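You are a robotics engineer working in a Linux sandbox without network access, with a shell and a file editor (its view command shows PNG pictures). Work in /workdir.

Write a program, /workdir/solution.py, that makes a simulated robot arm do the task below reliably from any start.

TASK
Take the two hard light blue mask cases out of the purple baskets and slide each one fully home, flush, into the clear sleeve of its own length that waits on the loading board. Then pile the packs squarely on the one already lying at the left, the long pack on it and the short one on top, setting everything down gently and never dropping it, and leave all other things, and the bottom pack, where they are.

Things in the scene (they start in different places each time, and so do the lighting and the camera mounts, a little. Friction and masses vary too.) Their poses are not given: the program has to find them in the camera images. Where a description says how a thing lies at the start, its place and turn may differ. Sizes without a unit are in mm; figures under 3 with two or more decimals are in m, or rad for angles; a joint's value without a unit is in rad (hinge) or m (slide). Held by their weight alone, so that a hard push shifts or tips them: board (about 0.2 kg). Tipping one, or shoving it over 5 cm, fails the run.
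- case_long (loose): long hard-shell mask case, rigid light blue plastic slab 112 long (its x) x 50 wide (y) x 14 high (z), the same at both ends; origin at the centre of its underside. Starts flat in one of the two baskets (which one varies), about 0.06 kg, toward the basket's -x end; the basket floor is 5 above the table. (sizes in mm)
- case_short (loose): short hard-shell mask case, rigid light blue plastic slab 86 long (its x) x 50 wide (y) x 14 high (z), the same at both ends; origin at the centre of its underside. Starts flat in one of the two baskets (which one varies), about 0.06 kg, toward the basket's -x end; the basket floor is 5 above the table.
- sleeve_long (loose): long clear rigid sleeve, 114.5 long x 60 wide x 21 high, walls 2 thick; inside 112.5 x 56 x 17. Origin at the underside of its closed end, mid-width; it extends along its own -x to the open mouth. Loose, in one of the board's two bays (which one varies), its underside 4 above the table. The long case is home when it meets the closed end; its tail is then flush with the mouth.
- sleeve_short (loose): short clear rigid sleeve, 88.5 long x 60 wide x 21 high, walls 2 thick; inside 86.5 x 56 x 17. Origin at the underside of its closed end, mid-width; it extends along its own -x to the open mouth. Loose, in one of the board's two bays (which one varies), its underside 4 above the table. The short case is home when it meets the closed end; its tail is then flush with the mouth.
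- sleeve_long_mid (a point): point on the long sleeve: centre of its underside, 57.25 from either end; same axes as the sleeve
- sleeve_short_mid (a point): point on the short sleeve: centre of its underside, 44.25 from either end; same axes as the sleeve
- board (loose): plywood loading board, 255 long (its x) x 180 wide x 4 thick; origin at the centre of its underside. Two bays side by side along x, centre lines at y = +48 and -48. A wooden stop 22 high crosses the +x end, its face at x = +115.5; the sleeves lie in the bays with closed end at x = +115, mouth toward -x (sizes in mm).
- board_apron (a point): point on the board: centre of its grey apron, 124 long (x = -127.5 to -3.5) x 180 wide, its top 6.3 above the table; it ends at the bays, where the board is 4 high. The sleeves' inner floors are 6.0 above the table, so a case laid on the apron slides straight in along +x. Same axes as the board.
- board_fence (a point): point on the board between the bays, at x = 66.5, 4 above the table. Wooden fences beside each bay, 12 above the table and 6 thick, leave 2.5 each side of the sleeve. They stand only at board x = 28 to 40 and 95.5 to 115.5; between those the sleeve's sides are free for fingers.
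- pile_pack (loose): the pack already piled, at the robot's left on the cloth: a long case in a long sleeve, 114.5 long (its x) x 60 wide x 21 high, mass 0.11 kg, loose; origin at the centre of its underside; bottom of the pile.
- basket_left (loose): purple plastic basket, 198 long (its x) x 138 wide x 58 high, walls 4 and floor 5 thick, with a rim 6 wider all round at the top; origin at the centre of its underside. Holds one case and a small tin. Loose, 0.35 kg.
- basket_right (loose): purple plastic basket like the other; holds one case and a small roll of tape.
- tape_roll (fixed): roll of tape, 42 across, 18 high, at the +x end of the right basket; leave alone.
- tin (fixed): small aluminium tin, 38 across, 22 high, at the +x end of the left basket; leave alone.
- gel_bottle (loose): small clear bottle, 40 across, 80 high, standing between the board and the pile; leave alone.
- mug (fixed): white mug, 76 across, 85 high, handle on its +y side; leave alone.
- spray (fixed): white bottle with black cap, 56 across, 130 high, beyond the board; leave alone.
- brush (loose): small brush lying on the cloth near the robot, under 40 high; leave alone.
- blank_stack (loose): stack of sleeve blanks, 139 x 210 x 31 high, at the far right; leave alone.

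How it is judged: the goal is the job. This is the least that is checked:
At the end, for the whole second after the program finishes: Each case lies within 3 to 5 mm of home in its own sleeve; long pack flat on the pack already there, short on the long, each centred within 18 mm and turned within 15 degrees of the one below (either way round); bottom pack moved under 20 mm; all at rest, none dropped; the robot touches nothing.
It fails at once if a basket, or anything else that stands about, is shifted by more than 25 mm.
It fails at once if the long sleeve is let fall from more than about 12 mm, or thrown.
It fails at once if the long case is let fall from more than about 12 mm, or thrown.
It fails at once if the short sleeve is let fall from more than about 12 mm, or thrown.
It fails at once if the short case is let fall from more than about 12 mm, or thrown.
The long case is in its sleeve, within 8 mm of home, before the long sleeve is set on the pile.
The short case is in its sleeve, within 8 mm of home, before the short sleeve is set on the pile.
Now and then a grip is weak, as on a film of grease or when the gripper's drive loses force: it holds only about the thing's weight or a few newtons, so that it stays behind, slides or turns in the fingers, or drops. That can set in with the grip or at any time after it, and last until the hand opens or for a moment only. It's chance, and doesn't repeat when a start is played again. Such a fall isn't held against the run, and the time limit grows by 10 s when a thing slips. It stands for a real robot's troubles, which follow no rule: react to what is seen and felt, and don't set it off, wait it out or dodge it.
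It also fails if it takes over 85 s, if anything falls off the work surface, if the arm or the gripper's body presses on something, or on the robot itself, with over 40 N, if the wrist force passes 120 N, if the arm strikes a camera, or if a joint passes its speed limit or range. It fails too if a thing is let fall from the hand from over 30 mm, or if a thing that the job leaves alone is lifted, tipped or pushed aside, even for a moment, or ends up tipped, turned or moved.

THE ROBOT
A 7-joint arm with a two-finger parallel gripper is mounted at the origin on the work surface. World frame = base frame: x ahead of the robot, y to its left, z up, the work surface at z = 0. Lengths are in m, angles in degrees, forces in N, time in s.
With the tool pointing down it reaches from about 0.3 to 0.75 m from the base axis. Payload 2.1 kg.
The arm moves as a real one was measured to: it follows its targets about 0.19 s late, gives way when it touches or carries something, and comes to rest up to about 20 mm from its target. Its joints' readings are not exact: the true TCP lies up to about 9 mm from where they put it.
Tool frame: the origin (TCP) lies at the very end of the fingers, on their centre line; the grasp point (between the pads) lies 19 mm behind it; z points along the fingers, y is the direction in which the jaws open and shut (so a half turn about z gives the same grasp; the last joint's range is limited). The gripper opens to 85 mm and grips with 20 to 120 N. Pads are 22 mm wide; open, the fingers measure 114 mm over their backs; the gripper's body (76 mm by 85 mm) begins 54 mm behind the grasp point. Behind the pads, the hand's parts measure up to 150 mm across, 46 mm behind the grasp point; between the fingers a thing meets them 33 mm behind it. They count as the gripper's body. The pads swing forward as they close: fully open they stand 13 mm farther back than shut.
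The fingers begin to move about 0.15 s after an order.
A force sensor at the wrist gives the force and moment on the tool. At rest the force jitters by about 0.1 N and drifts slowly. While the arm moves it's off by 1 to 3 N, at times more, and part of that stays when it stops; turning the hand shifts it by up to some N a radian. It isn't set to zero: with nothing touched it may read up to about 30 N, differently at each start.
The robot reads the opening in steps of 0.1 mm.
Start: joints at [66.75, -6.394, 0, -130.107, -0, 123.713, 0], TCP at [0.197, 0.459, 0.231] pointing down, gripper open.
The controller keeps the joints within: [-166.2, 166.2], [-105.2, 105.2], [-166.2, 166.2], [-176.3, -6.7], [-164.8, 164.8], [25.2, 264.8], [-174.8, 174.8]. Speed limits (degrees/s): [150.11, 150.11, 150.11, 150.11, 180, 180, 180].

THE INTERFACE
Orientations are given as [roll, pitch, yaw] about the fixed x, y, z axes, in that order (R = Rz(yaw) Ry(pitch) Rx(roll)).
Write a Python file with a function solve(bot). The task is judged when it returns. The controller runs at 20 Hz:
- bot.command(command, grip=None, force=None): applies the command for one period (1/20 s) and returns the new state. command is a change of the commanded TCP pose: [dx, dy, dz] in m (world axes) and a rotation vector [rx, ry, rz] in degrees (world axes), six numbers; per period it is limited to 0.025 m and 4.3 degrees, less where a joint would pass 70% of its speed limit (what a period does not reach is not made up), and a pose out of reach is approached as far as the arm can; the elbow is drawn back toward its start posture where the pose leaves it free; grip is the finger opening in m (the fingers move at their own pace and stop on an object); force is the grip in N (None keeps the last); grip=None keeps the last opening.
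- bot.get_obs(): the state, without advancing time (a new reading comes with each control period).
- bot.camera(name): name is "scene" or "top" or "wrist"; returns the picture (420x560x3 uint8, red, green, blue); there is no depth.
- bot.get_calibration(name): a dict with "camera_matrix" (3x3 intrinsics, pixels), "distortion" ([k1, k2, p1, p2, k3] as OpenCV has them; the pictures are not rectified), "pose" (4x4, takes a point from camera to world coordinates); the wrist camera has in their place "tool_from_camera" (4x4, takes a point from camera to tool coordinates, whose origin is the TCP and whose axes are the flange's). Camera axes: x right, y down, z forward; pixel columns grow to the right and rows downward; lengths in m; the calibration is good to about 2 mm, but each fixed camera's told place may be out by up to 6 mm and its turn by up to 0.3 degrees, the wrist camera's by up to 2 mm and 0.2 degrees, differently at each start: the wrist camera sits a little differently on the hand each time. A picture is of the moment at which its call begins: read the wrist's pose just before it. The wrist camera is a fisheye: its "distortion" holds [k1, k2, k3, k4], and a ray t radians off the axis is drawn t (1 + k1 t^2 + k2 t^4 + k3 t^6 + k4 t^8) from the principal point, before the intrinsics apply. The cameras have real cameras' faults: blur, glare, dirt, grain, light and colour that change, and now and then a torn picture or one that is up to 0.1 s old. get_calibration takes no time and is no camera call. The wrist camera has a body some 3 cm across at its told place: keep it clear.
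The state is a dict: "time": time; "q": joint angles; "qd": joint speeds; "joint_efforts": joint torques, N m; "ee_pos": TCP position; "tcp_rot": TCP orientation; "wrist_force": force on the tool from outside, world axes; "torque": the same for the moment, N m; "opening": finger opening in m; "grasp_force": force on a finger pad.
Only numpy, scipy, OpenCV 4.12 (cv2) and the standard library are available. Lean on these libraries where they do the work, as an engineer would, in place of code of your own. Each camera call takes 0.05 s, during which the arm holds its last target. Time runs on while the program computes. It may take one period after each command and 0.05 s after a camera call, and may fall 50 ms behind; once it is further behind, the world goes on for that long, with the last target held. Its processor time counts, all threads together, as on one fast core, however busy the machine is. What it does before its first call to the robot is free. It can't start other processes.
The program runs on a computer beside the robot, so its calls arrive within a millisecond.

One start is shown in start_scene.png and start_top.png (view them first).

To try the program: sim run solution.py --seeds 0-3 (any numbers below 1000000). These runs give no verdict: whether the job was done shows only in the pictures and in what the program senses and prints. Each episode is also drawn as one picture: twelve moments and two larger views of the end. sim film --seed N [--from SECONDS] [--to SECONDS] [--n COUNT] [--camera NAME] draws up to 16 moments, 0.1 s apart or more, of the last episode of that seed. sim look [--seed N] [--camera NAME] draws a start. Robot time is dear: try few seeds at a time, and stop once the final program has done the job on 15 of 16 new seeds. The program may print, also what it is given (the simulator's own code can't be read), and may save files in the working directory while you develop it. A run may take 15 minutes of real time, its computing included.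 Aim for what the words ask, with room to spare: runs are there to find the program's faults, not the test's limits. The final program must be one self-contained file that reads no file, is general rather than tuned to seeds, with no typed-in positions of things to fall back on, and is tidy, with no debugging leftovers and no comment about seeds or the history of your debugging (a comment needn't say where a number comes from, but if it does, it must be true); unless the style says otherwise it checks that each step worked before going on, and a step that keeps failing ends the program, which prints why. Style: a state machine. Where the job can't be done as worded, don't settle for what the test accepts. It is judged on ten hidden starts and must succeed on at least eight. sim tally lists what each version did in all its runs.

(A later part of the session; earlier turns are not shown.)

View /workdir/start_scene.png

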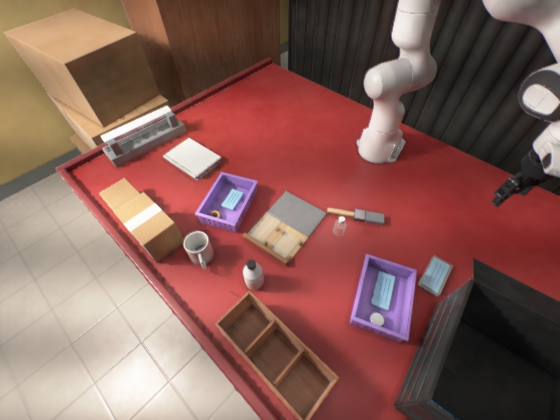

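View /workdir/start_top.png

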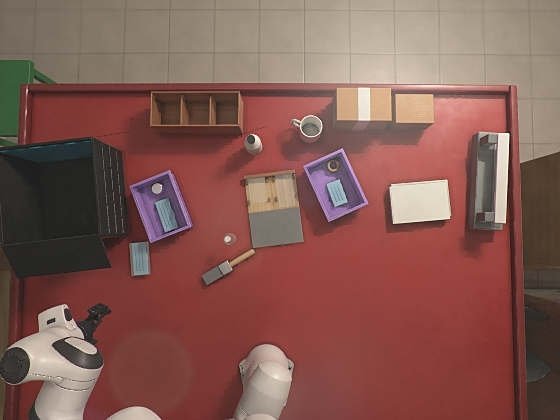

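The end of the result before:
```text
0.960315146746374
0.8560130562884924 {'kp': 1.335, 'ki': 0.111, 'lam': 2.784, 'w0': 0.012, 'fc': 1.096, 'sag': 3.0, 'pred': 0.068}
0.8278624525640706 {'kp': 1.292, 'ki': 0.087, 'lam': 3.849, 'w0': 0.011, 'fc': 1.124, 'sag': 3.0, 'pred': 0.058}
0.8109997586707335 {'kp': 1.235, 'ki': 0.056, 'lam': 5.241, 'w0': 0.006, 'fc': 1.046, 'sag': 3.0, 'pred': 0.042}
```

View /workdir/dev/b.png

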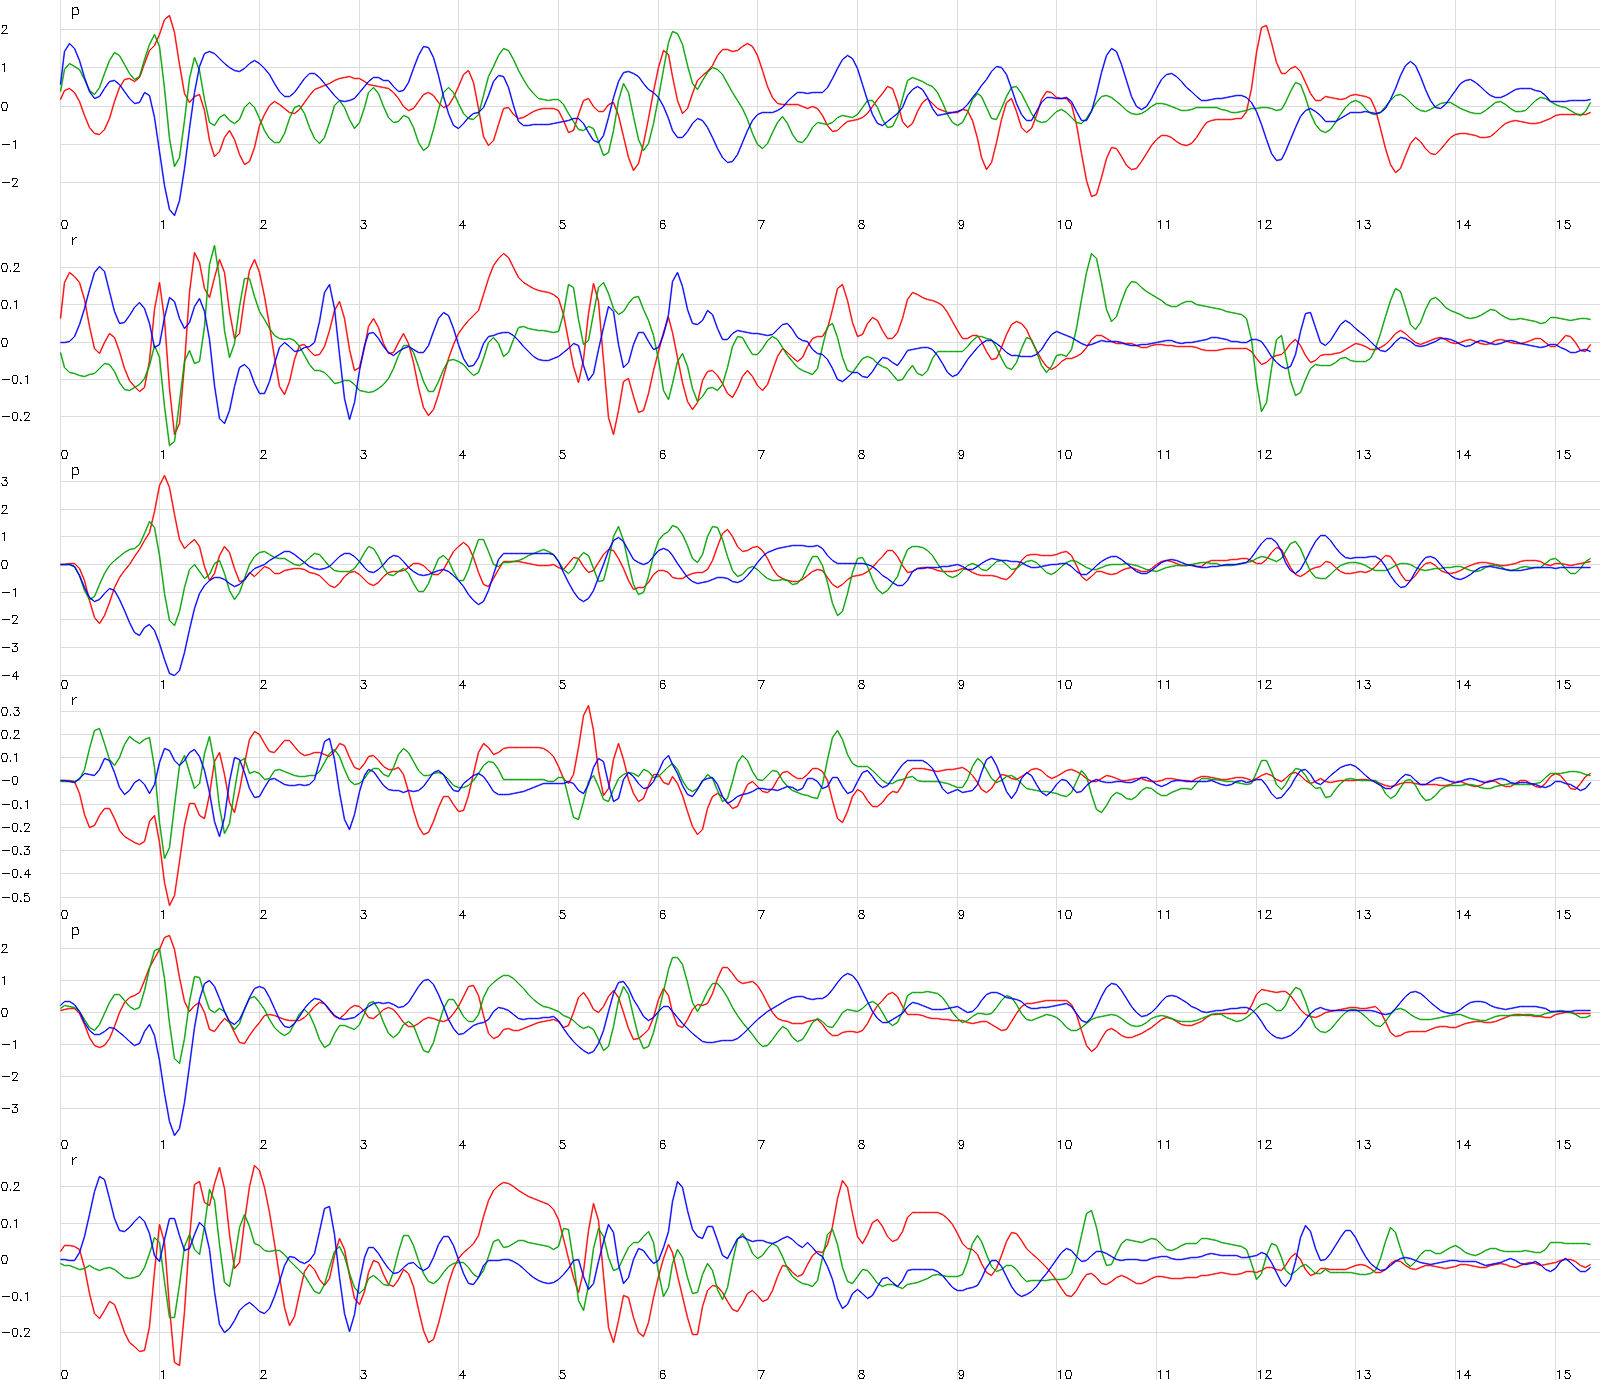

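```bash
cd /workdir; mkdir -p dev/looks; time (for s in $(seq 0 35); do sim look --seed $s --camera top >/dev/null; mv pics/look_$s.png dev/looks/top_$s.png; done); python3 -c "
import cv2,numpy as np
ims=[cv2.imread(f'dev/looks/top_{i}.png')[90:320,90:450] for i in range(7,36)]
ims.append(ims[0]*0)
cv2.imwrite('dev/a.png',np.vstack([np.hstack(ims[i:i+5]) for i in range(0,30,5)]))
import pickle,glob
d=pickle.load(open(glob.glob('dev/id_*.pkl')[0],'rb'));print(d['cal'])
ims=[s[3][...,::-1] for s in d['shots'] if s[0]=='wrist'][1:]
cv2.imwrite('dev/b.png',np.vstack([np.hstack(ims[i:i+3]) for i in (0,3)]))
"
```

View /workdir/dev/a.png

View /workdir/dev/b.png

```text
{'scene': {'camera_matrix': array([[287.7,   0. , 279.5],
       [  0. , 287.7, 209.5],
       [  0. ,   0. ,   1. ]]), 'distortion': array([-0.0076,  0.0103,  0.    ,  0.    ,  0.    ]), 'pose': array([[-0.7482643 ,  0.53913704, -0.38656407,  0.95600893],
       [ 0.66324305,  0.59525618, -0.45362841,  0.37844358],
       [-0.01446323, -0.59581989, -0.80298785,  0.84556594],
       [ 0.        ,  0.        ,  0.        ,  1.        ]])}, 'top': {'camera_matrix': array([[377.475     ,   0.        , 287.94083333],
       [  0.        , 377.06666667, 210.025     ],
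       [  0.        ,   0.        ,   1.        ]]), 'distortion': array([-5.457e-02,  6.415e-02,  2.800e-04, -1.000e-05, -2.073e-02]), 'pose': array([[ 0.01460628, -0.99743292,  0.07010154,  0.4716112 ],
       [-0.99962407, -0.01619333, -0.02212468, -0.0569747 ],
       [ 0.02320307, -0.06975202, -0.99729448,  1.32938136],
       [ 0.        ,  0.        ,  0.        ,  1.        ]])}, 'wrist': {'camera_matrix': array([[216.9825,   0.    , 278.576 ],
       [  0.    , 217.0945, 209.4195],
       [  0.    ,   0.    ,   1.    ]]), 'distortion': array([-0.02317,  0.00144, -0.00121, -0.00016]), 'tool_from_camera': array([[-2.30661699e-04,  9.63784655e-01,  2.66681618e-01,
        -6.66242668e-02],
       [-9.99999929e-01, -3.01425976e-04,  2.24417598e-04,
        -9.34394241e-03],
       [ 2.96675004e-04, -2.66681547e-01,  9.63784657e-01,
        -1.41899954e-01],
       [ 0.00000000e+00,  0.00000000e+00,  0.00000000e+00,
         1.00000000e+00]])}}
mv: cannot stat 'pics/look_0.png': No such file or directory

real	1m57.598s
user	0m1.316s
sys	0m0.489s
```

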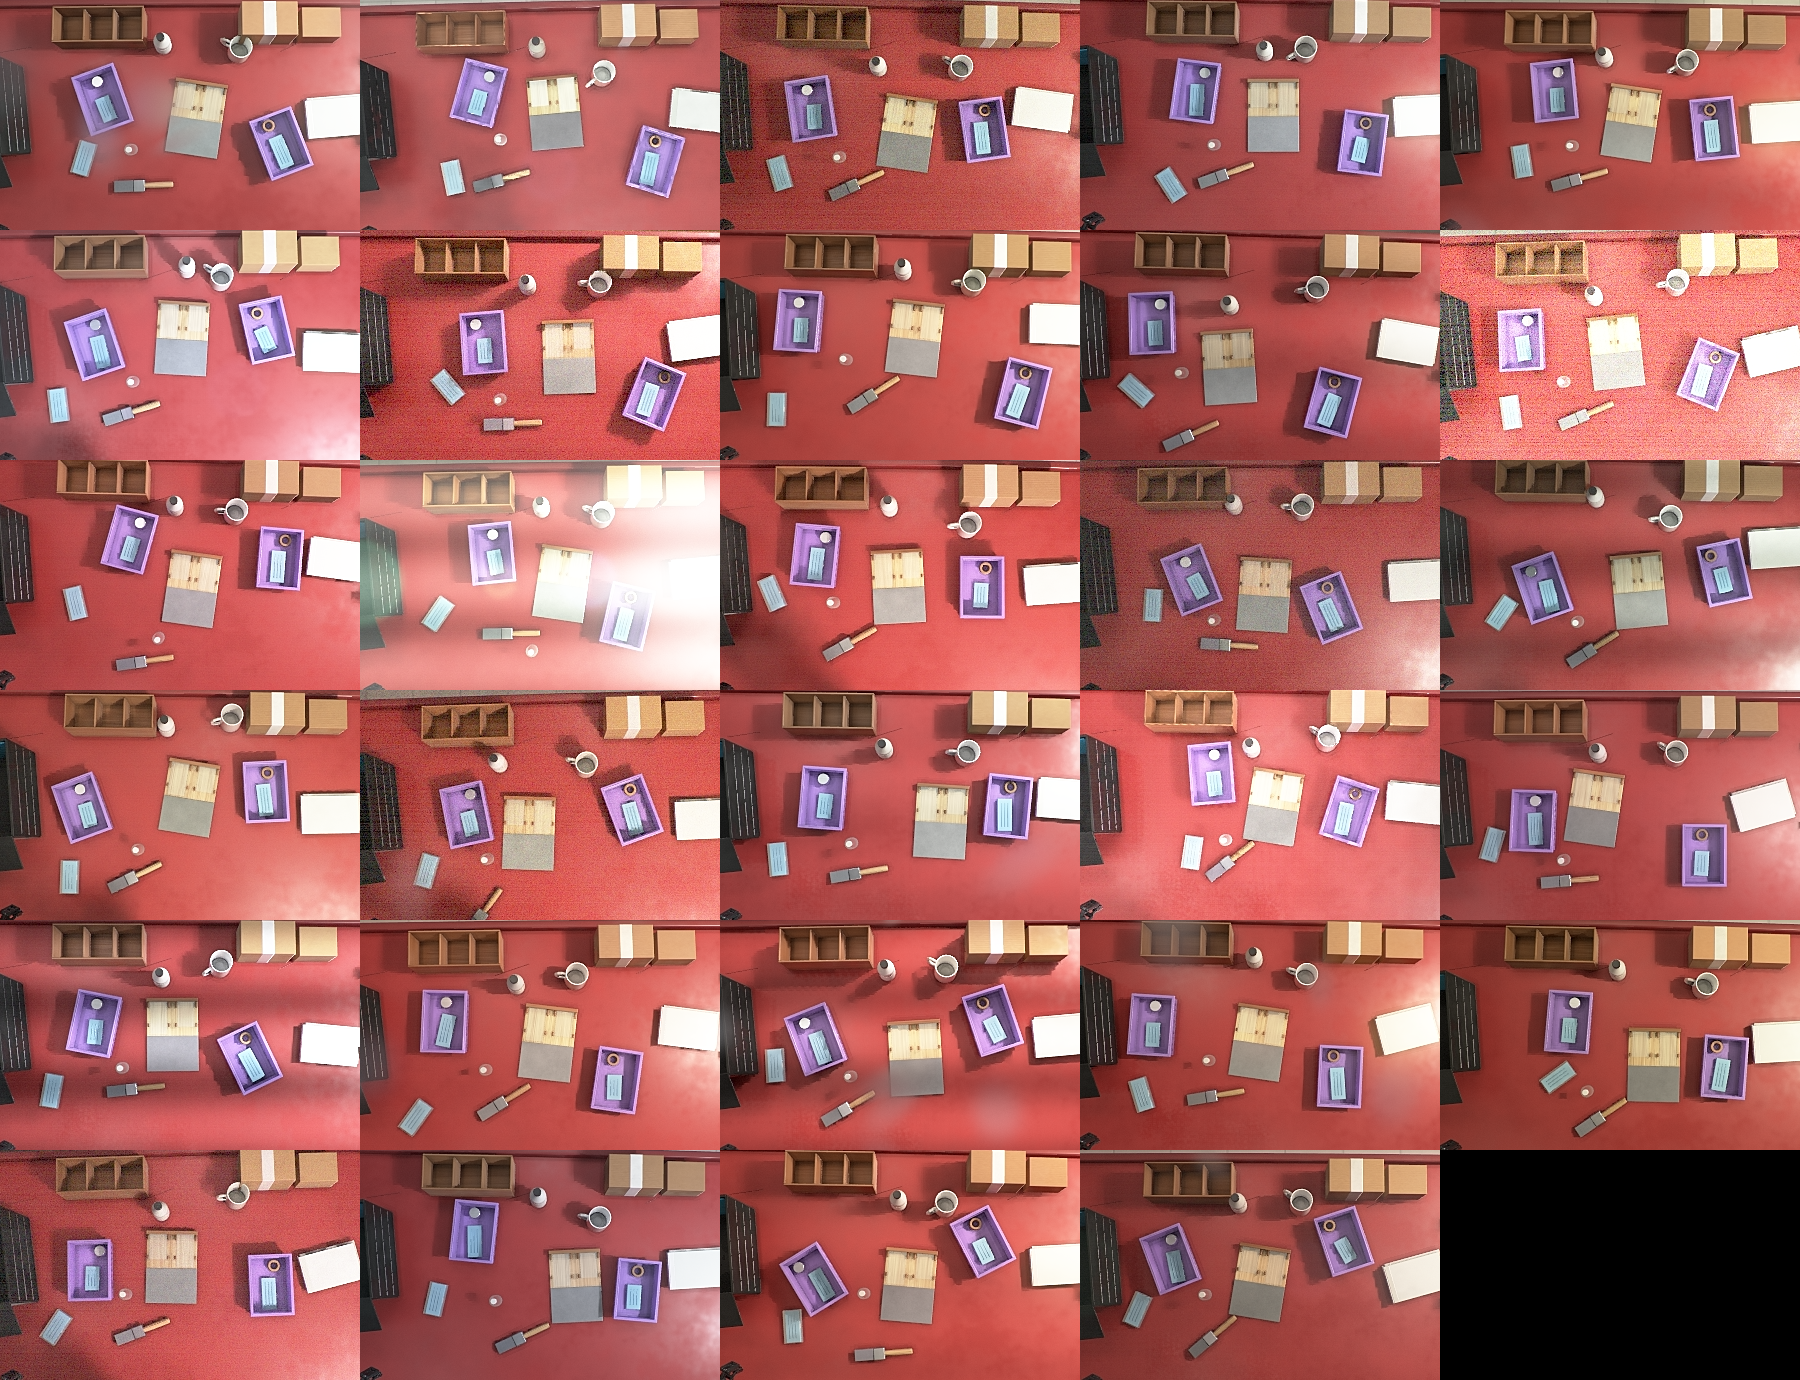

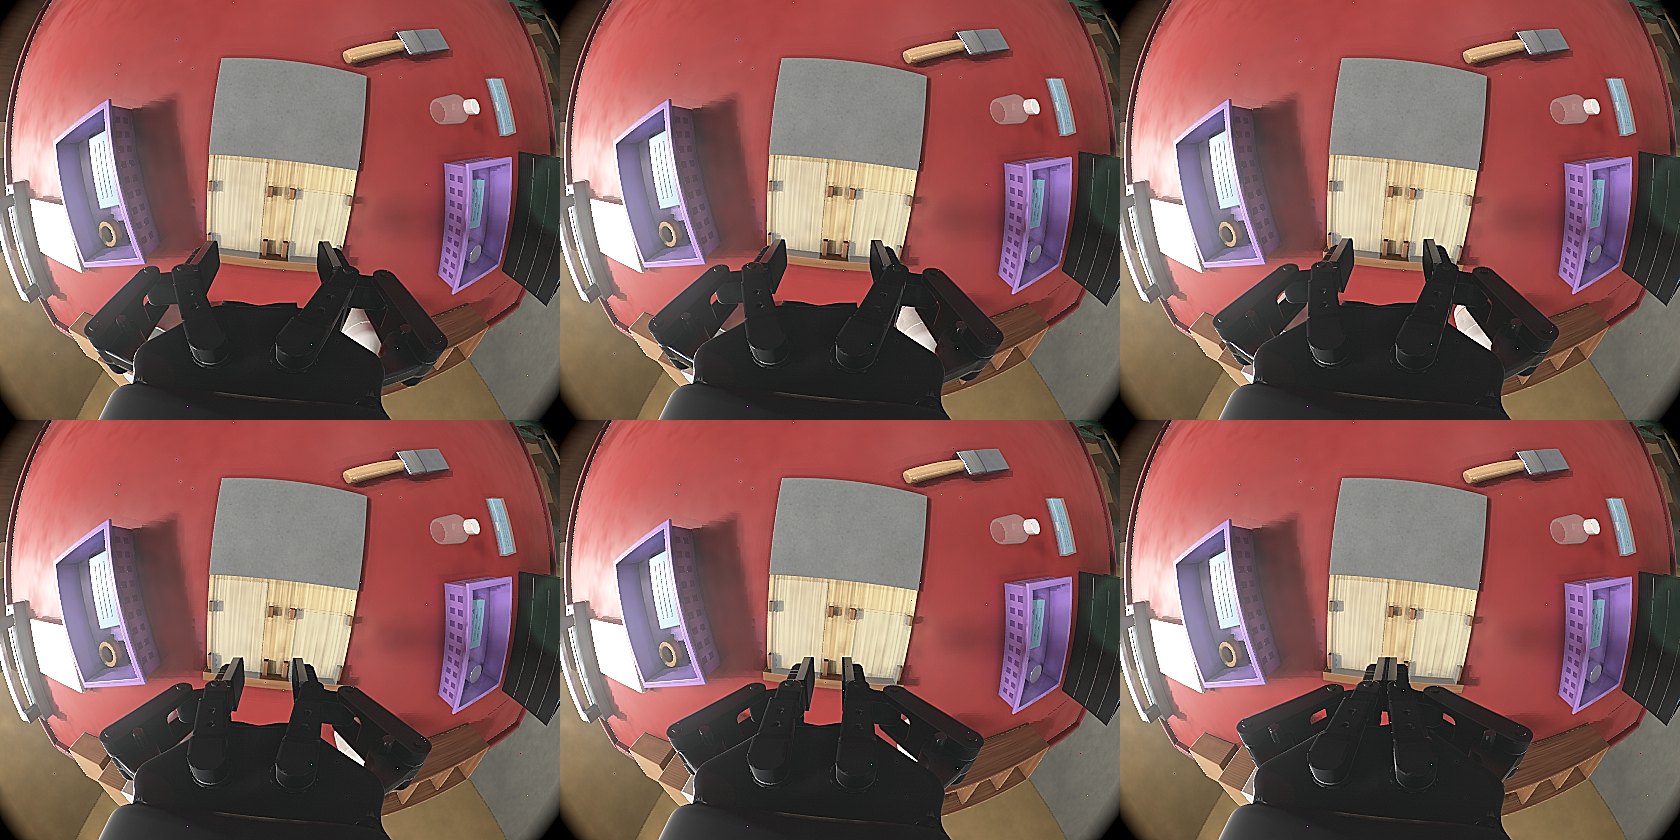

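```bash
cd /workdir; for i in 36 37 38 39 40 41 42; do mv pics/look_$i.png dev/looks/top_$i.png; done; cd dev/looks; for i in $(seq 7 42); do mv top_$i.png s_$((i-7)).png; done; rm top_*; cd ..
cat > vis.py <<'E'
import cv2
import numpy as np
from scipy.optimize import least_squares
from scipy.spatial.transform import Rotation as Rot

def to_rot(x):
    """Rotation of a pose [x, y, z, tilt about x, tilt about y, yaw]."""
    return Rot.from_rotvec([x[3], x[4], 0]) * Rot.from_rotvec([0, 0, x[5]])

def to_world(pose, points):
    return to_rot(pose).apply(points) + pose[:3]

def to_local(pose, points):
    return to_rot(pose).apply(np.asarray(points) - pose[:3], inverse=True)

def flat(x, y, z, yaw):
    return np.array([x, y, z, 0, 0, yaw], float)

# Typical colours; they are only ever matched by normalised correlation.
CLOTH, GREY, WOOD = (185, 70, 70), (150, 150, 150), (220, 195, 150)
PURPLE, BLUE, PALE_BLUE = (140, 100, 195), (140, 185, 205), (165, 190, 205)
OPPONENT = np.float32([[1, -1, 0], [0, -1, 1], [0, .4, 0]])

class View:
    """One picture and the place it was taken from."""
    def __init__(self, image, calibration, obs=None):
        self.image = image.astype(np.float32)
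        self.K, self.D = calibration["camera_matrix"], calibration["distortion"]
        self.fisheye = "tool_from_camera" in calibration
        self.free = np.ones(image.shape[:2], np.float32)
        if self.fisheye:
            tool = np.eye(4)
            tool[:3, :3] = Rot.from_euler("xyz", obs["tcp_rot"], degrees=True).as_matrix()
            tool[:3, 3] = obs["ee_pos"]
            self.T = tool @ calibration["tool_from_camera"]
            self._hide_hand(tool, obs["opening"])
        else:
            self.T = calibration["pose"]

    def _hide_hand(self, tool, opening):
        half = opening / 2
        for side in (-1, 1):
            finger = [(x, side * y, z) for x in (-.012, .012)
                      for y, z in ((half - .001, 0), (half + .009, 0), (half - .001, -.04), (half + .03, -.04))]
            links = [(x, side * y, z) for x in (-.02, .02)
                     for y, z in ((half - .003, -.04), (half + .03, -.04), (.075, -.075), (.004, -.1))]
            palm = [(x, side * y, z) for x in (-.02, .06) for y in (0, .05) for z in (-.075, -.12)]
            for part in (finger, links, palm):
                self.hide(np.array(part) @ tool[:3, :3].T + tool[:3, 3])

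    def hide(self, points):
        cv2.fillConvexPoly(self.free, cv2.convexHull(self.project(points).astype(np.int32)), 0)

    def project(self, points):
        local = ((np.reshape(points, (-1, 3)) - self.T[:3, 3]) @ self.T[:3, :3])[:, None]
        model = cv2.fisheye if self.fisheye else cv2
        return model.projectPoints(local, np.zeros(3), np.zeros(3), self.K, self.D)[0][:, 0]

    def sample(self, pixels, layer=None):
        layer = self.image if layer is None else layer
        return cv2.remap(layer, pixels.astype(np.float32), None, cv2.INTER_LINEAR)

    def plan(self, pose, half, cell):
        """The picture redrawn in the xy plane of a pose: columns along its x, rows along its y."""
        nx, ny = (np.ceil(np.array(half) / cell / 8).astype(int))
        gx, gy = np.meshgrid(np.arange(-nx, nx + 1), np.arange(-ny, ny + 1))
        knots = self.project(to_world(pose, np.c_[gx.ravel(), gy.ravel(), 0 * gx.ravel()] * 8 * cell))
        size = (16 * nx + 1, 16 * ny + 1)
        pixels = cv2.warpAffine(knots.reshape(*gx.shape, 2).astype(np.float32), np.float32([[8, 0, 0], [0, 8, 0]]), size)
        return self.sample(pixels)

def paint(boxes, cell):
    """A template from (half length, half width, x of centre, colour) boxes; the first is the background."""
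    nx, ny = round(boxes[0][0] / cell), round(boxes[0][1] / cell)
    x, y = np.meshgrid(np.arange(-nx, nx + 1) * cell, np.arange(-ny, ny + 1) * cell)
    out = np.zeros((*x.shape, 3)) + boxes[0][3]
    for hx, hy, cx, colour in boxes[1:]:
        cover = np.clip((hx - abs(x - cx)) / cell + .5, 0, 1) * np.clip((hy - abs(y)) / cell + .5, 0, 1)
        out += cover[..., None] * (colour - out)
    return out.astype(np.float32) @ OPPONENT.T

def search(view, boxes, around, reach, turns, cell, avoid=()):
    """Best match of a template within `reach` of a pose, in its plane; returns (pose, score)."""
    template = paint(boxes, cell)
    ty, tx = np.array(template.shape[:2]) // 2
    plan = view.plan(around, [reach + np.hypot(*boxes[0][:2])] * 2, cell) @ OPPONENT.T
    plan += np.random.default_rng(0).normal(0, 3, plan.shape).astype(np.float32)
    mid, n = len(plan) // 2, round(reach / cell)
    gx, gy = np.meshgrid(*[np.arange(-n, n + 1) * cell] * 2)
    best = (None, -1)
    for turn in np.radians(turns):
        c, s = np.cos(turn), np.sin(turn)
        A = np.array([[c, -s], [s, c]])
        turned = cv2.warpAffine(plan, np.c_[A, mid - A @ [n + tx, n + ty]], (2 * (n + tx) + 1, 2 * (n + ty) + 1),
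                                flags=cv2.INTER_LINEAR | cv2.WARP_INVERSE_MAP)
        score = cv2.matchTemplate(turned, template, cv2.TM_CCOEFF_NORMED)
        frame = around + [0, 0, 0, 0, 0, turn]
        score[np.hypot(gx, gy) > reach] = -1
        for point, radius in avoid:
            x, y, _ = to_local(frame, point[:3])
            score[np.hypot(gx - x, gy - y) < radius] = -1
        _, top, _, (i, j) = cv2.minMaxLoc(score)
        if top > best[1]:
            best = (flat(*to_world(frame, [gx[j, i], gy[j, i], 0]), frame[5]), top)
    return best

BOARD_LOOK = [(.145, .11, 0, CLOTH), (.1275, .09, 0, WOOD), (.062, .09, -.0655, GREY)]
BASKET_LOOK = [(.12, .09, 0, CLOTH), (.105, .075, 0, PURPLE), (.045, .022, -.02, (140, 150, 200))]
def slab_look(length, ground, colour=BLUE):
    return [(length / 2 + .016, .041, 0, ground), (length / 2, .025, 0, colour)]
E
cat > t1.py <<'E'
from vis import *
import pickle,time
cal=pickle.load(open('sv_0.pkl','rb'))['cal']['top'];out=[]
cv2.setNumThreads(1)
for s in range(36):
    im=cv2.imread(f'looks/s_{s}.png');t=time.process_time();v=View(cv2.GaussianBlur(im[...,::-1],(0,0),.8),cal)
    def find(look,z,turns,avoid=()):
        p,sc=search(v,look,flat(.5,0,z,0),.5,turns,.008,avoid)
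        return search(v,look,p,.012,range(-8,9,2),.003)
    b,sb=find(BOARD_LOOK,.005,range(-40,41,10))
    k1,s1=find(BASKET_LOOK,.05,range(-45,46,15));k2,s2=find(BASKET_LOOK,.05,range(-45,46,15),[(k1,.13)])
    p,sp=find(slab_look(.112,CLOTH,PALE_BLUE),.02,range(-90,90,12),[(k1,.1),(k2,.1),(b,.12)])
    cs=[]
    for k in (k1,k2):
        r=[search(v,slab_look(L,PURPLE),flat(*k[:2],.019,k[5]),.05,range(-20,21,4),.003) for L in (.112,.086)];cs.append(r)
    print(s,np.round([sb,s1,s2,sp],2),np.round([[r[1] for r in c] for c in cs],2).tolist(),round(time.process_time()-t,2))
    def box(p,hx,hy):cv2.polylines(im,[v.project(to_world(p,[[hx,hy,0],[hx,-hy,0],[-hx,-hy,0],[-hx,hy,0]])).round().astype(np.int32)],True,(0,255,0))
    box(b,.1275,.09);box(k1,.105,.075);box(k2,.105,.075);box(p,.057,.03)
    for c in cs:i=int(c[1][1]>c[0][1]);box(c[i][0],(.056,.043)[i],.025)
    out.append(im[110:310,100:430])
cv2.imwrite('a.png',np.vstack([np.hstack(out[i:i+6]) for i in range(0,36,6)]))
E
OMP_NUM_THREADS=1 python3 t1.py
```

View /workdir/dev/a.png

```text
0 [0.91 0.78 0.74 0.87] [[0.73, 0.85], [0.85, 0.71]] 0.24
1 [0.9  0.84 0.8  0.88] [[0.78, 0.93], [0.91, 0.81]] 0.23
2 [0.93 0.8  0.74 0.87] [[0.75, 0.87], [0.84, 0.72]] 0.31
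3 [0.94 0.82 0.76 0.9 ] [[0.85, 0.73], [0.7, 0.84]] 0.3
4 [0.93 0.8  0.78 0.89] [[0.74, 0.87], [0.84, 0.72]] 0.26
5 [0.93 0.8  0.77 0.89] [[0.88, 0.81], [0.73, 0.9]] 0.23
6 [0.92 0.82 0.74 0.87] [[0.75, 0.88], [0.89, 0.78]] 0.24
7 [0.93 0.77 0.73 0.88] [[0.75, 0.87], [0.87, 0.74]] 0.23
8 [0.93 0.78 0.75 0.88] [[0.84, 0.71], [0.75, 0.86]] 0.23
9 [0.86 0.79 0.78 0.85] [[0.76, 0.91], [0.88, 0.78]] 0.24
10 [0.92 0.77 0.76 0.89] [[0.73, 0.86], [0.86, 0.73]] 0.24
11 [0.79 0.77 0.54 0.89] [[0.66, 0.85], [0.75, 0.73]] 0.24
12 [0.91 0.81 0.79 0.89] [[0.74, 0.88], [0.87, 0.77]] 0.26
13 [0.91 0.79 0.76 0.89] [[0.75, 0.86], [0.84, 0.75]] 0.28
14 [0.89 0.76 0.76 0.89] [[0.84, 0.76], [0.77, 0.88]] 0.31
15 [0.93 0.79 0.8  0.9 ] [[0.88, 0.79], [0.75, 0.88]] 0.31
16 [0.91 0.81 0.77 0.89] [[0.73, 0.86], [0.85, 0.78]] 0.26
17 [0.91 0.8  0.72 0.88] [[0.74, 0.87], [0.89, 0.75]] 0.25
18 [0.88 0.83 0.82 0.86] [[0.92, 0.8], [0.77, 0.93]] 0.25
19 [0.94 0.8  0.79 0.87] [[0.84, 0.72], [0.68, 0.84]] 0.25
20 [0.9  0.78 0.78 0.86] [[0.75, 0.88], [0.82, 0.75]] 0.25
21 [0.94 0.8  0.77 0.89] [[0.71, 0.87], [0.87, 0.74]] 0.23
22 [0.88 0.74 0.76 0.85] [[0.72, 0.86], [0.86, 0.74]] 0.25
23 [0.93 0.79 0.8  0.89] [[0.74, 0.89], [0.87, 0.76]] 0.23
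24 [0.93 0.8  0.72 0.92] [[0.74, 0.88], [0.87, 0.74]] 0.23
25 [0.92 0.81 0.76 0.88] [[0.71, 0.84], [0.84, 0.79]] 0.23
26 [0.89 0.82 0.77 0.89] [[0.85, 0.74], [0.69, 0.85]] 0.24
27 [0.93 0.79 0.77 0.85] [[0.88, 0.76], [0.72, 0.85]] 0.23
28 [0.91 0.76 0.79 0.89] [[0.7, 0.82], [0.86, 0.75]] 0.23
29 [0.91 0.79 0.75 0.9 ] [[0.77, 0.9], [0.87, 0.73]] 0.26
30 [0.93 0.82 0.78 0.91] [[0.84, 0.75], [0.72, 0.81]] 0.25
31 [0.9  0.81 0.76 0.87] [[0.74, 0.83], [0.82, 0.72]] 0.24
32 [0.93 0.79 0.71 0.89] [[0.73, 0.87], [0.86, 0.74]] 0.24
33 [0.93 0.78 0.74 0.89] [[0.74, 0.87], [0.88, 0.74]] 0.28
34 [0.92 0.77 0.7  0.91] [[0.87, 0.74], [0.76, 0.87]] 0.36
35 [0.93 0.8  0.76 0.88] [[0.86, 0.73], [0.69, 0.83]] 0.28
```

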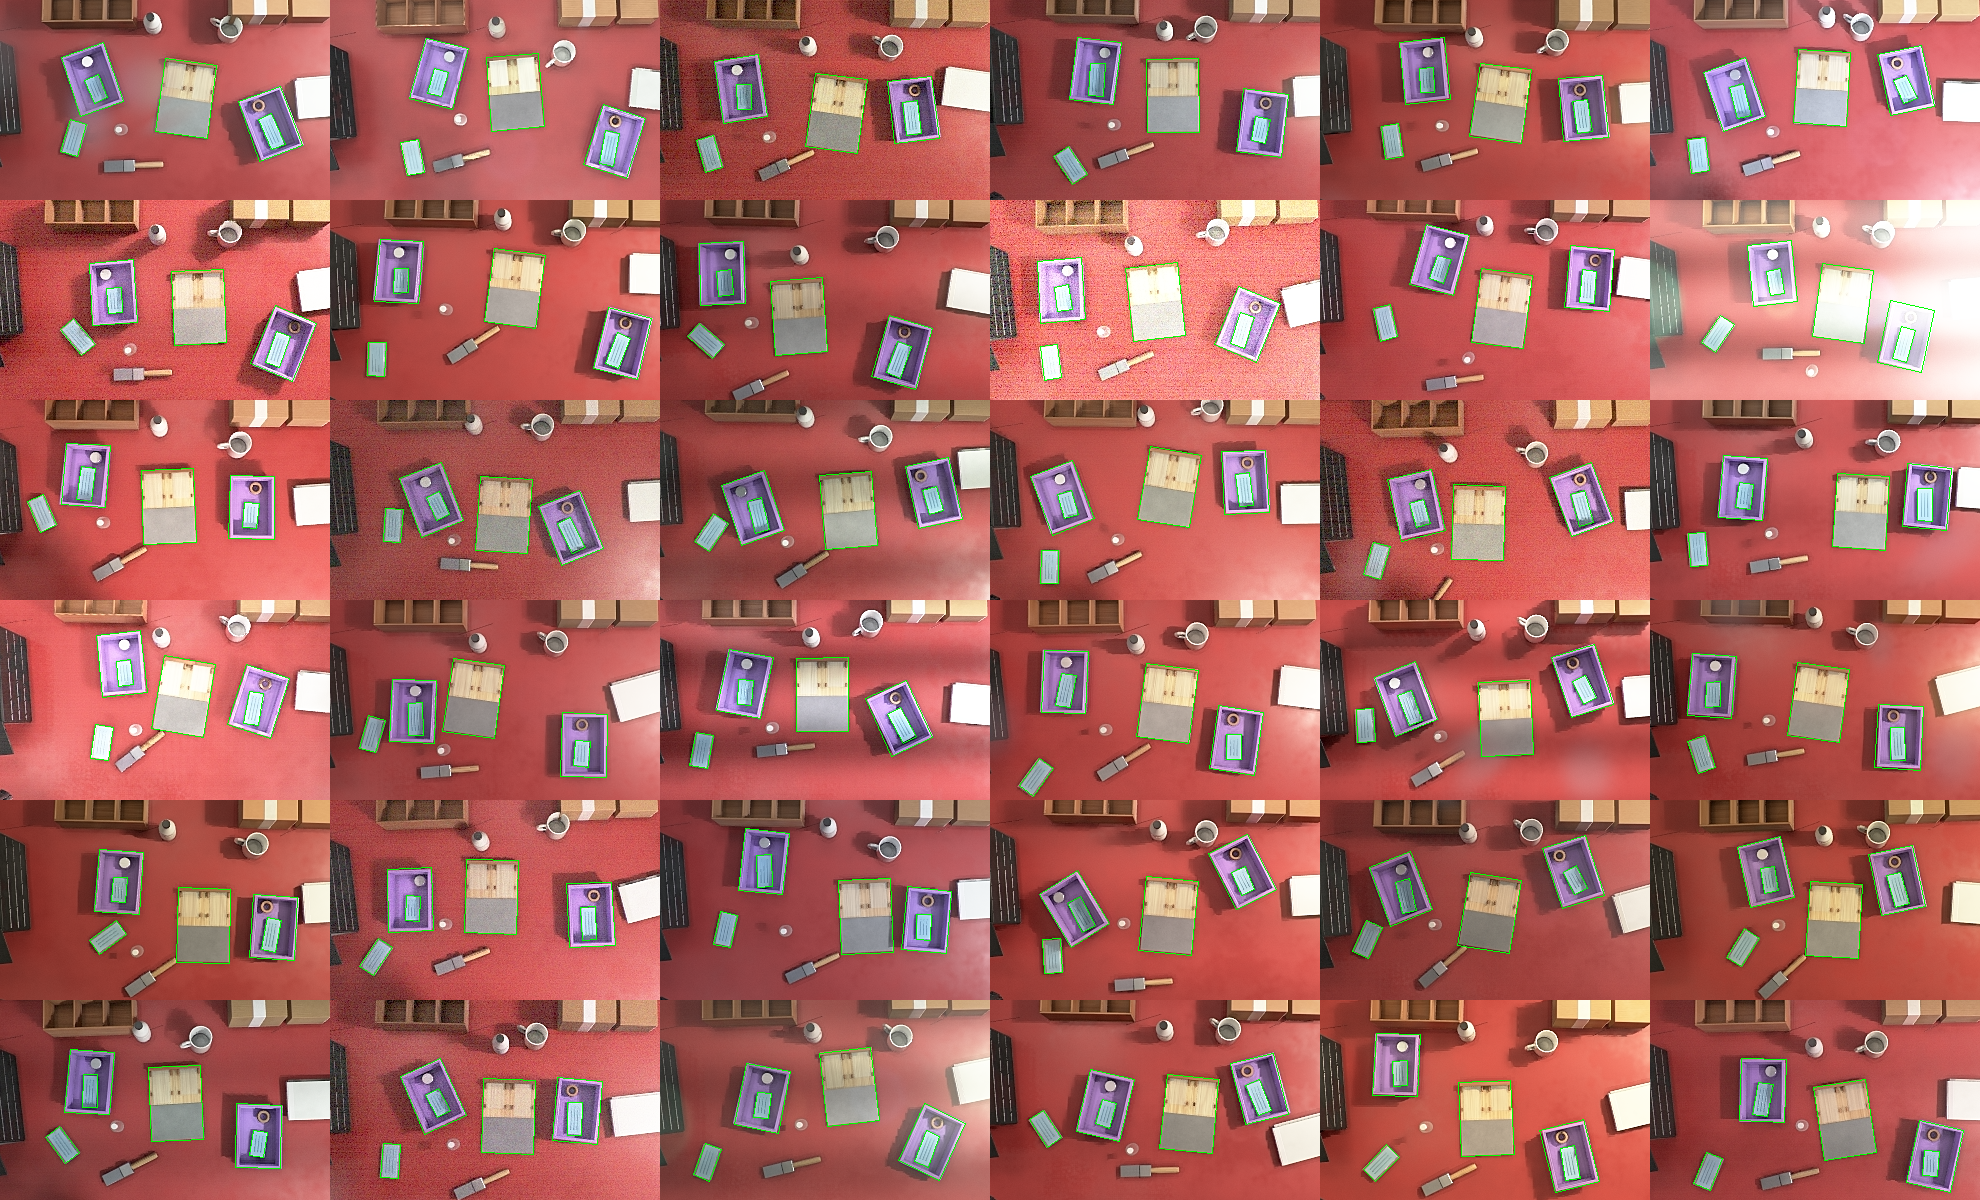

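```bash
cd /workdir/dev; cat >> vis.py <<'E'

def fit_edges(view, edges, guess, spread, ranges=(7, 3)):
    """Refine a pose so that model edges fall on the picture's.

    An edge is (start, end, colour weights); the weighted colour falls on crossing it from its left
    to its right. `spread` is the uncertainty of the guess. Returns (pose, share of points that fit).
    """
    points, across, weights = [], [], []
    for start, end, weight in edges:
        along = np.subtract(end, start)
        count = max(8, int(np.linalg.norm(along) / .005))
        points.append(start + np.linspace(.08, .92, count)[:, None] * along)
        across.append(np.tile(along / np.linalg.norm(along), (count, 1)))
        weights.append(np.tile(weight, (count, 1)))
    points, along, weights = map(np.vstack, (points, across, weights))
    pose, share = guess.copy(), 0.
    for span in ranges:
        pixels = view.project(to_world(pose, points))
        tangent = view.project(to_world(pose, points + .001 * along)) - pixels
        tangent /= np.linalg.norm(tangent, axis=1)[:, None]
        normal = np.c_[-tangent[:, 1], tangent[:, 0]]
        steps = np.arange(-span - 1.5, span + 1.6, .25)
        grid = pixels[:, None] + steps[:, None] * normal[:, None]
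        colours = sum(view.sample(grid + k * tangent[:, None]) for k in (-1.5, 0, 1.5)) / 3
        fall = -gaussian_filter1d((colours * weights[:, None]).sum(2), 3, order=1, mode="nearest") * 4
        seen = view.sample(grid, view.free).min(1) > .5
        peak = fall[:, 4:-4].argmax(1) + 4
        strength = fall[np.arange(len(peak)), peak]
        use = seen & (strength > 2.5) & (abs(steps[peak]) < span + .4)
        if use.sum() < 12:
            return guess, 0.
        found = (pixels + steps[peak][:, None] * normal)[use]

        def misfit(p):
            return ((view.project(to_world(p, points[use])) - found) * normal[use]).sum(1)

        pose = least_squares(lambda p: np.r_[misfit(p), (p - guess) / spread * .5], pose, x_scale=spread,
                             loss="cauchy", f_scale=span / 7, max_nfev=8).x
        share = (abs(misfit(pose)) < 1).sum() / seen.sum()
    return pose, share

def outline(hx, hy, weight):
    c = [(hx, -hy, 0), (hx, hy, 0), (-hx, hy, 0), (-hx, -hy, 0)]
    return [(c[i], c[(i + 1) % 4], weight) for i in range(4)]

NOT_RED, CYAN, YELLOW = (-.6, 1, 0), (-.8, 1, 0), (.5, .5, -1)
BOARD_EDGES = [((-.0035, .09, .0063), (-.1275, .09, .0063), NOT_RED), ((-.1275, .09, .0063), (-.1275, -.09, .0063), NOT_RED),
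               ((-.1275, -.09, .0063), (-.0035, -.09, .0063), NOT_RED), ((-.0035, .09, .0063), (-.0035, -.09, .0063), YELLOW),
               ((0, -.09, .004), (.1, -.09, .004), NOT_RED), ((.1, .09, .004), (0, .09, .004), NOT_RED)]
E
sed -i 's/^from scipy.optimize/from scipy.ndimage import gaussian_filter1d\nfrom scipy.optimize/' vis.py
cat > t2.py <<'E'
from vis import *
import pickle,time,glob
np.set_printoptions(precision=2,suppress=True,linewidth=150)
cv2.setNumThreads(1);U=np.array([1e3]*3+[57.3]*3);out=[]
for fn in ['sv_0.pkl']+glob.glob('id_*.pkl'):
    d=pickle.load(open(fn,'rb'));cal=d['cal'];v=View(d['shots'][0][3],cal['top'])
    def find(look,z,turns,avoid=()):
        p,sc=search(v,look,flat(.5,0,z,0),.5,turns,.008,avoid)
        return search(v,look,p,.012,range(-8,9,2),.003)[0]
    b=find(BOARD_LOOK,.005,range(-40,41,10));print('top',b*U)
    k1=find(BASKET_LOOK,.05,range(-45,46,15));k2=find(BASKET_LOOK,.05,range(-45,46,15),[(k1,.13)])
    if k1[1]<k2[1]:k1,k2=k2,k1
    p=find(slab_look(.112,CLOTH,PALE_BLUE),.02,range(-90,90,12),[(k1,.1),(k2,.1),(b,.12)]);print(p*U)
    for n,tag,o,im in d['shots']:
        if n!='wrist' or tag=='start':continue
        w=View(im,cal['wrist'],o);t=time.process_time()
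        if tag[0] in 'bg':
            g,sc=search(w,BOARD_LOOK,b,.025,range(-4,5,2),.003);g[2]=0
            q,sh=fit_edges(w,BOARD_EDGES,g,np.array([.01,.01,.006,.01,.01,.05]))
            if tag in('b_hi','g0.070','b_mid'):
                pl=w.plan(q+[0,0,.025,0,0,0],(.14,.1),.0005);my,mx=np.array(pl.shape[:2])//2
                for y in (-78,-18,18,78):cv2.line(pl,(mx-60,my+2*y),(mx-10,my+2*y),(0,255,0));cv2.line(pl,(mx+240,my+2*y),(mx+280,my+2*y),(0,255,0))
                out.append(pl[...,::-1])
        elif tag[0]=='p':
            g,sc=search(w,slab_look(.112,CLOTH,PALE_BLUE),p,.03,range(-6,7,3),.002)
            q,sh=fit_edges(w,outline(.05725,.03,(0,1,0)),g,np.array([.01,.01,.006,.003,.003,.05]));print('   sleeve',q*U,sh)
            q,sh=fit_edges(w,outline(.056,.025,CYAN),g,np.array([.01,.01,.006,.003,.003,.05]))
        else:
            k=k1 if tag[0]=='l' else k2
            r=[search(w,slab_look(L,PURPLE),flat(*k[:2],.019,k[5]),.05,range(-20,21,4),.002) for L in (.112,.086)];i=int(r[1][1]>r[0][1]);g,sc=r[i]
            q,sh=fit_edges(w,outline((.056,.043)[i],.025,CYAN),g,np.array([.01,.01,.006,.003,.003,.05]))
        print(tag,g*U,round(sc,2),q*U,round(sh,2),round(time.process_time()-t,3))
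        if tag in('b_lo','g0.000'):
            m=im[...,::-1]*(.5+.5*w.free[...,None]);m[w.free==0,1]+=60;out.append(cv2.resize(m,out[0].shape[1::-1]))
cv2.imwrite('a.png',np.vstack([np.hstack(out[i:i+3]) for i in (0,3)]))
E
OMP_NUM_THREADS=1 python3 t2.py
```

View /workdir/dev/a.png

```text
top [570.22 -80.31   5.     0.     0.    -8.  ]
[435.78 303.6   20.     0.     0.   -16.  ]
   sleeve [437.08 298.18  23.53  -0.01  -0.03 -15.89] 1.0
pile_hi [436.38 297.3   20.     0.     0.   -13.  ] 0.82 [433.41 295.77  46.06   0.01   0.02 -16.19] 0.84 0.028
   sleeve [435.38 299.91  23.08  -0.06  -0.13 -15.72] 1.0
pile_lo [435.33 301.65  20.     0.     0.   -13.  ] 0.81 [434.93 304.03  28.81   0.    -0.   -15.6 ] 0.63 0.026
l_hi [606.09 220.61  19.     0.     0.    23.  ] 0.87 [604.94 220.92  19.95  -0.01  -0.    22.84] 1.0 0.052
l_lo [603.47 221.67  19.     0.     0.    23.  ] 0.86 [604.07 222.44  19.08  -0.01   0.    22.98] 1.0 0.051
b_hi [568.14 -92.13   0.     0.     0.   -10.  ] 0.76 [568.42 -90.2    1.73  -1.35  -0.41  -8.39] 0.99 0.026
b_mid [566.  -88.8   0.    0.    0.   -8. ] 0.62 [568.4  -87.99   1.59  -0.86  -0.32  -8.32] 0.99 0.026
b_mid [566.  -88.8   0.    0.    0.   -8. ] 0.62 [568.33 -87.95   1.6   -0.95  -0.34  -8.32] 0.99 0.027
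b_lo [565.71 -88.65   0.     0.     0.   -10.  ] 0.38 [569.26 -85.76   1.87  -0.81  -0.05  -8.22] 1.0 0.023
b_lo2 [566.42 -85.83   0.     0.     0.    -8.  ] 0.45 [566.99 -86.58   0.22  -0.13  -0.22  -8.29] 1.0 0.021
r_hi [ 447.24 -378.8    19.      0.      0.     23.  ] 0.81 [ 445.75 -377.96   18.67   -0.03    0.01   22.46] 1.0 0.066
r_lo [ 446.46 -376.96   19.      0.      0.     23.  ] 0.82 [ 446.86 -376.42   17.54   -0.08    0.02   22.69] 1.0 0.06
top [518.21 -47.08   5.     0.     0.    -8.  ]
[373.92 388.03  20.     0.     0.    20.  ]
g0.085 [517.27 -56.04   0.     0.     0.    -6.  ] 0.84 [516.56 -55.25  -0.34  -0.76  -0.17  -7.11] 0.99 0.024
g0.070 [517.27 -56.04   0.     0.     0.    -6.  ] 0.83 [516.62 -55.25  -0.29  -0.85  -0.19  -7.12] 0.99 0.027
g0.060 [514.28 -55.72   0.     0.     0.    -6.  ] 0.83 [516.6  -55.23  -0.27  -0.78  -0.18  -7.11] 0.99 0.024
g0.050 [514.28 -55.72   0.     0.     0.    -6.  ] 0.83 [516.65 -55.28  -0.11  -0.77  -0.26  -7.1 ] 0.99 0.023
g0.035 [514.28 -55.72   0.     0.     0.    -6.  ] 0.82 [516.62 -55.27  -0.15  -0.79  -0.26  -7.13] 0.99 0.023
g0.020 [514.28 -55.72   0.     0.     0.    -6.  ] 0.82 [516.58 -55.36  -0.14  -0.61  -0.3   -7.13] 0.99 0.023
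g0.000 [514.28 -55.72   0.     0.     0.    -6.  ] 0.83 [516.58 -55.35  -0.18  -0.68  -0.29  -7.11] 0.99 0.023
[ WARN:0@1.293] global loadsave.cpp:1063 imwrite_ Unsupported depth image for selected encoder is fallbacked to CV_8U.
```

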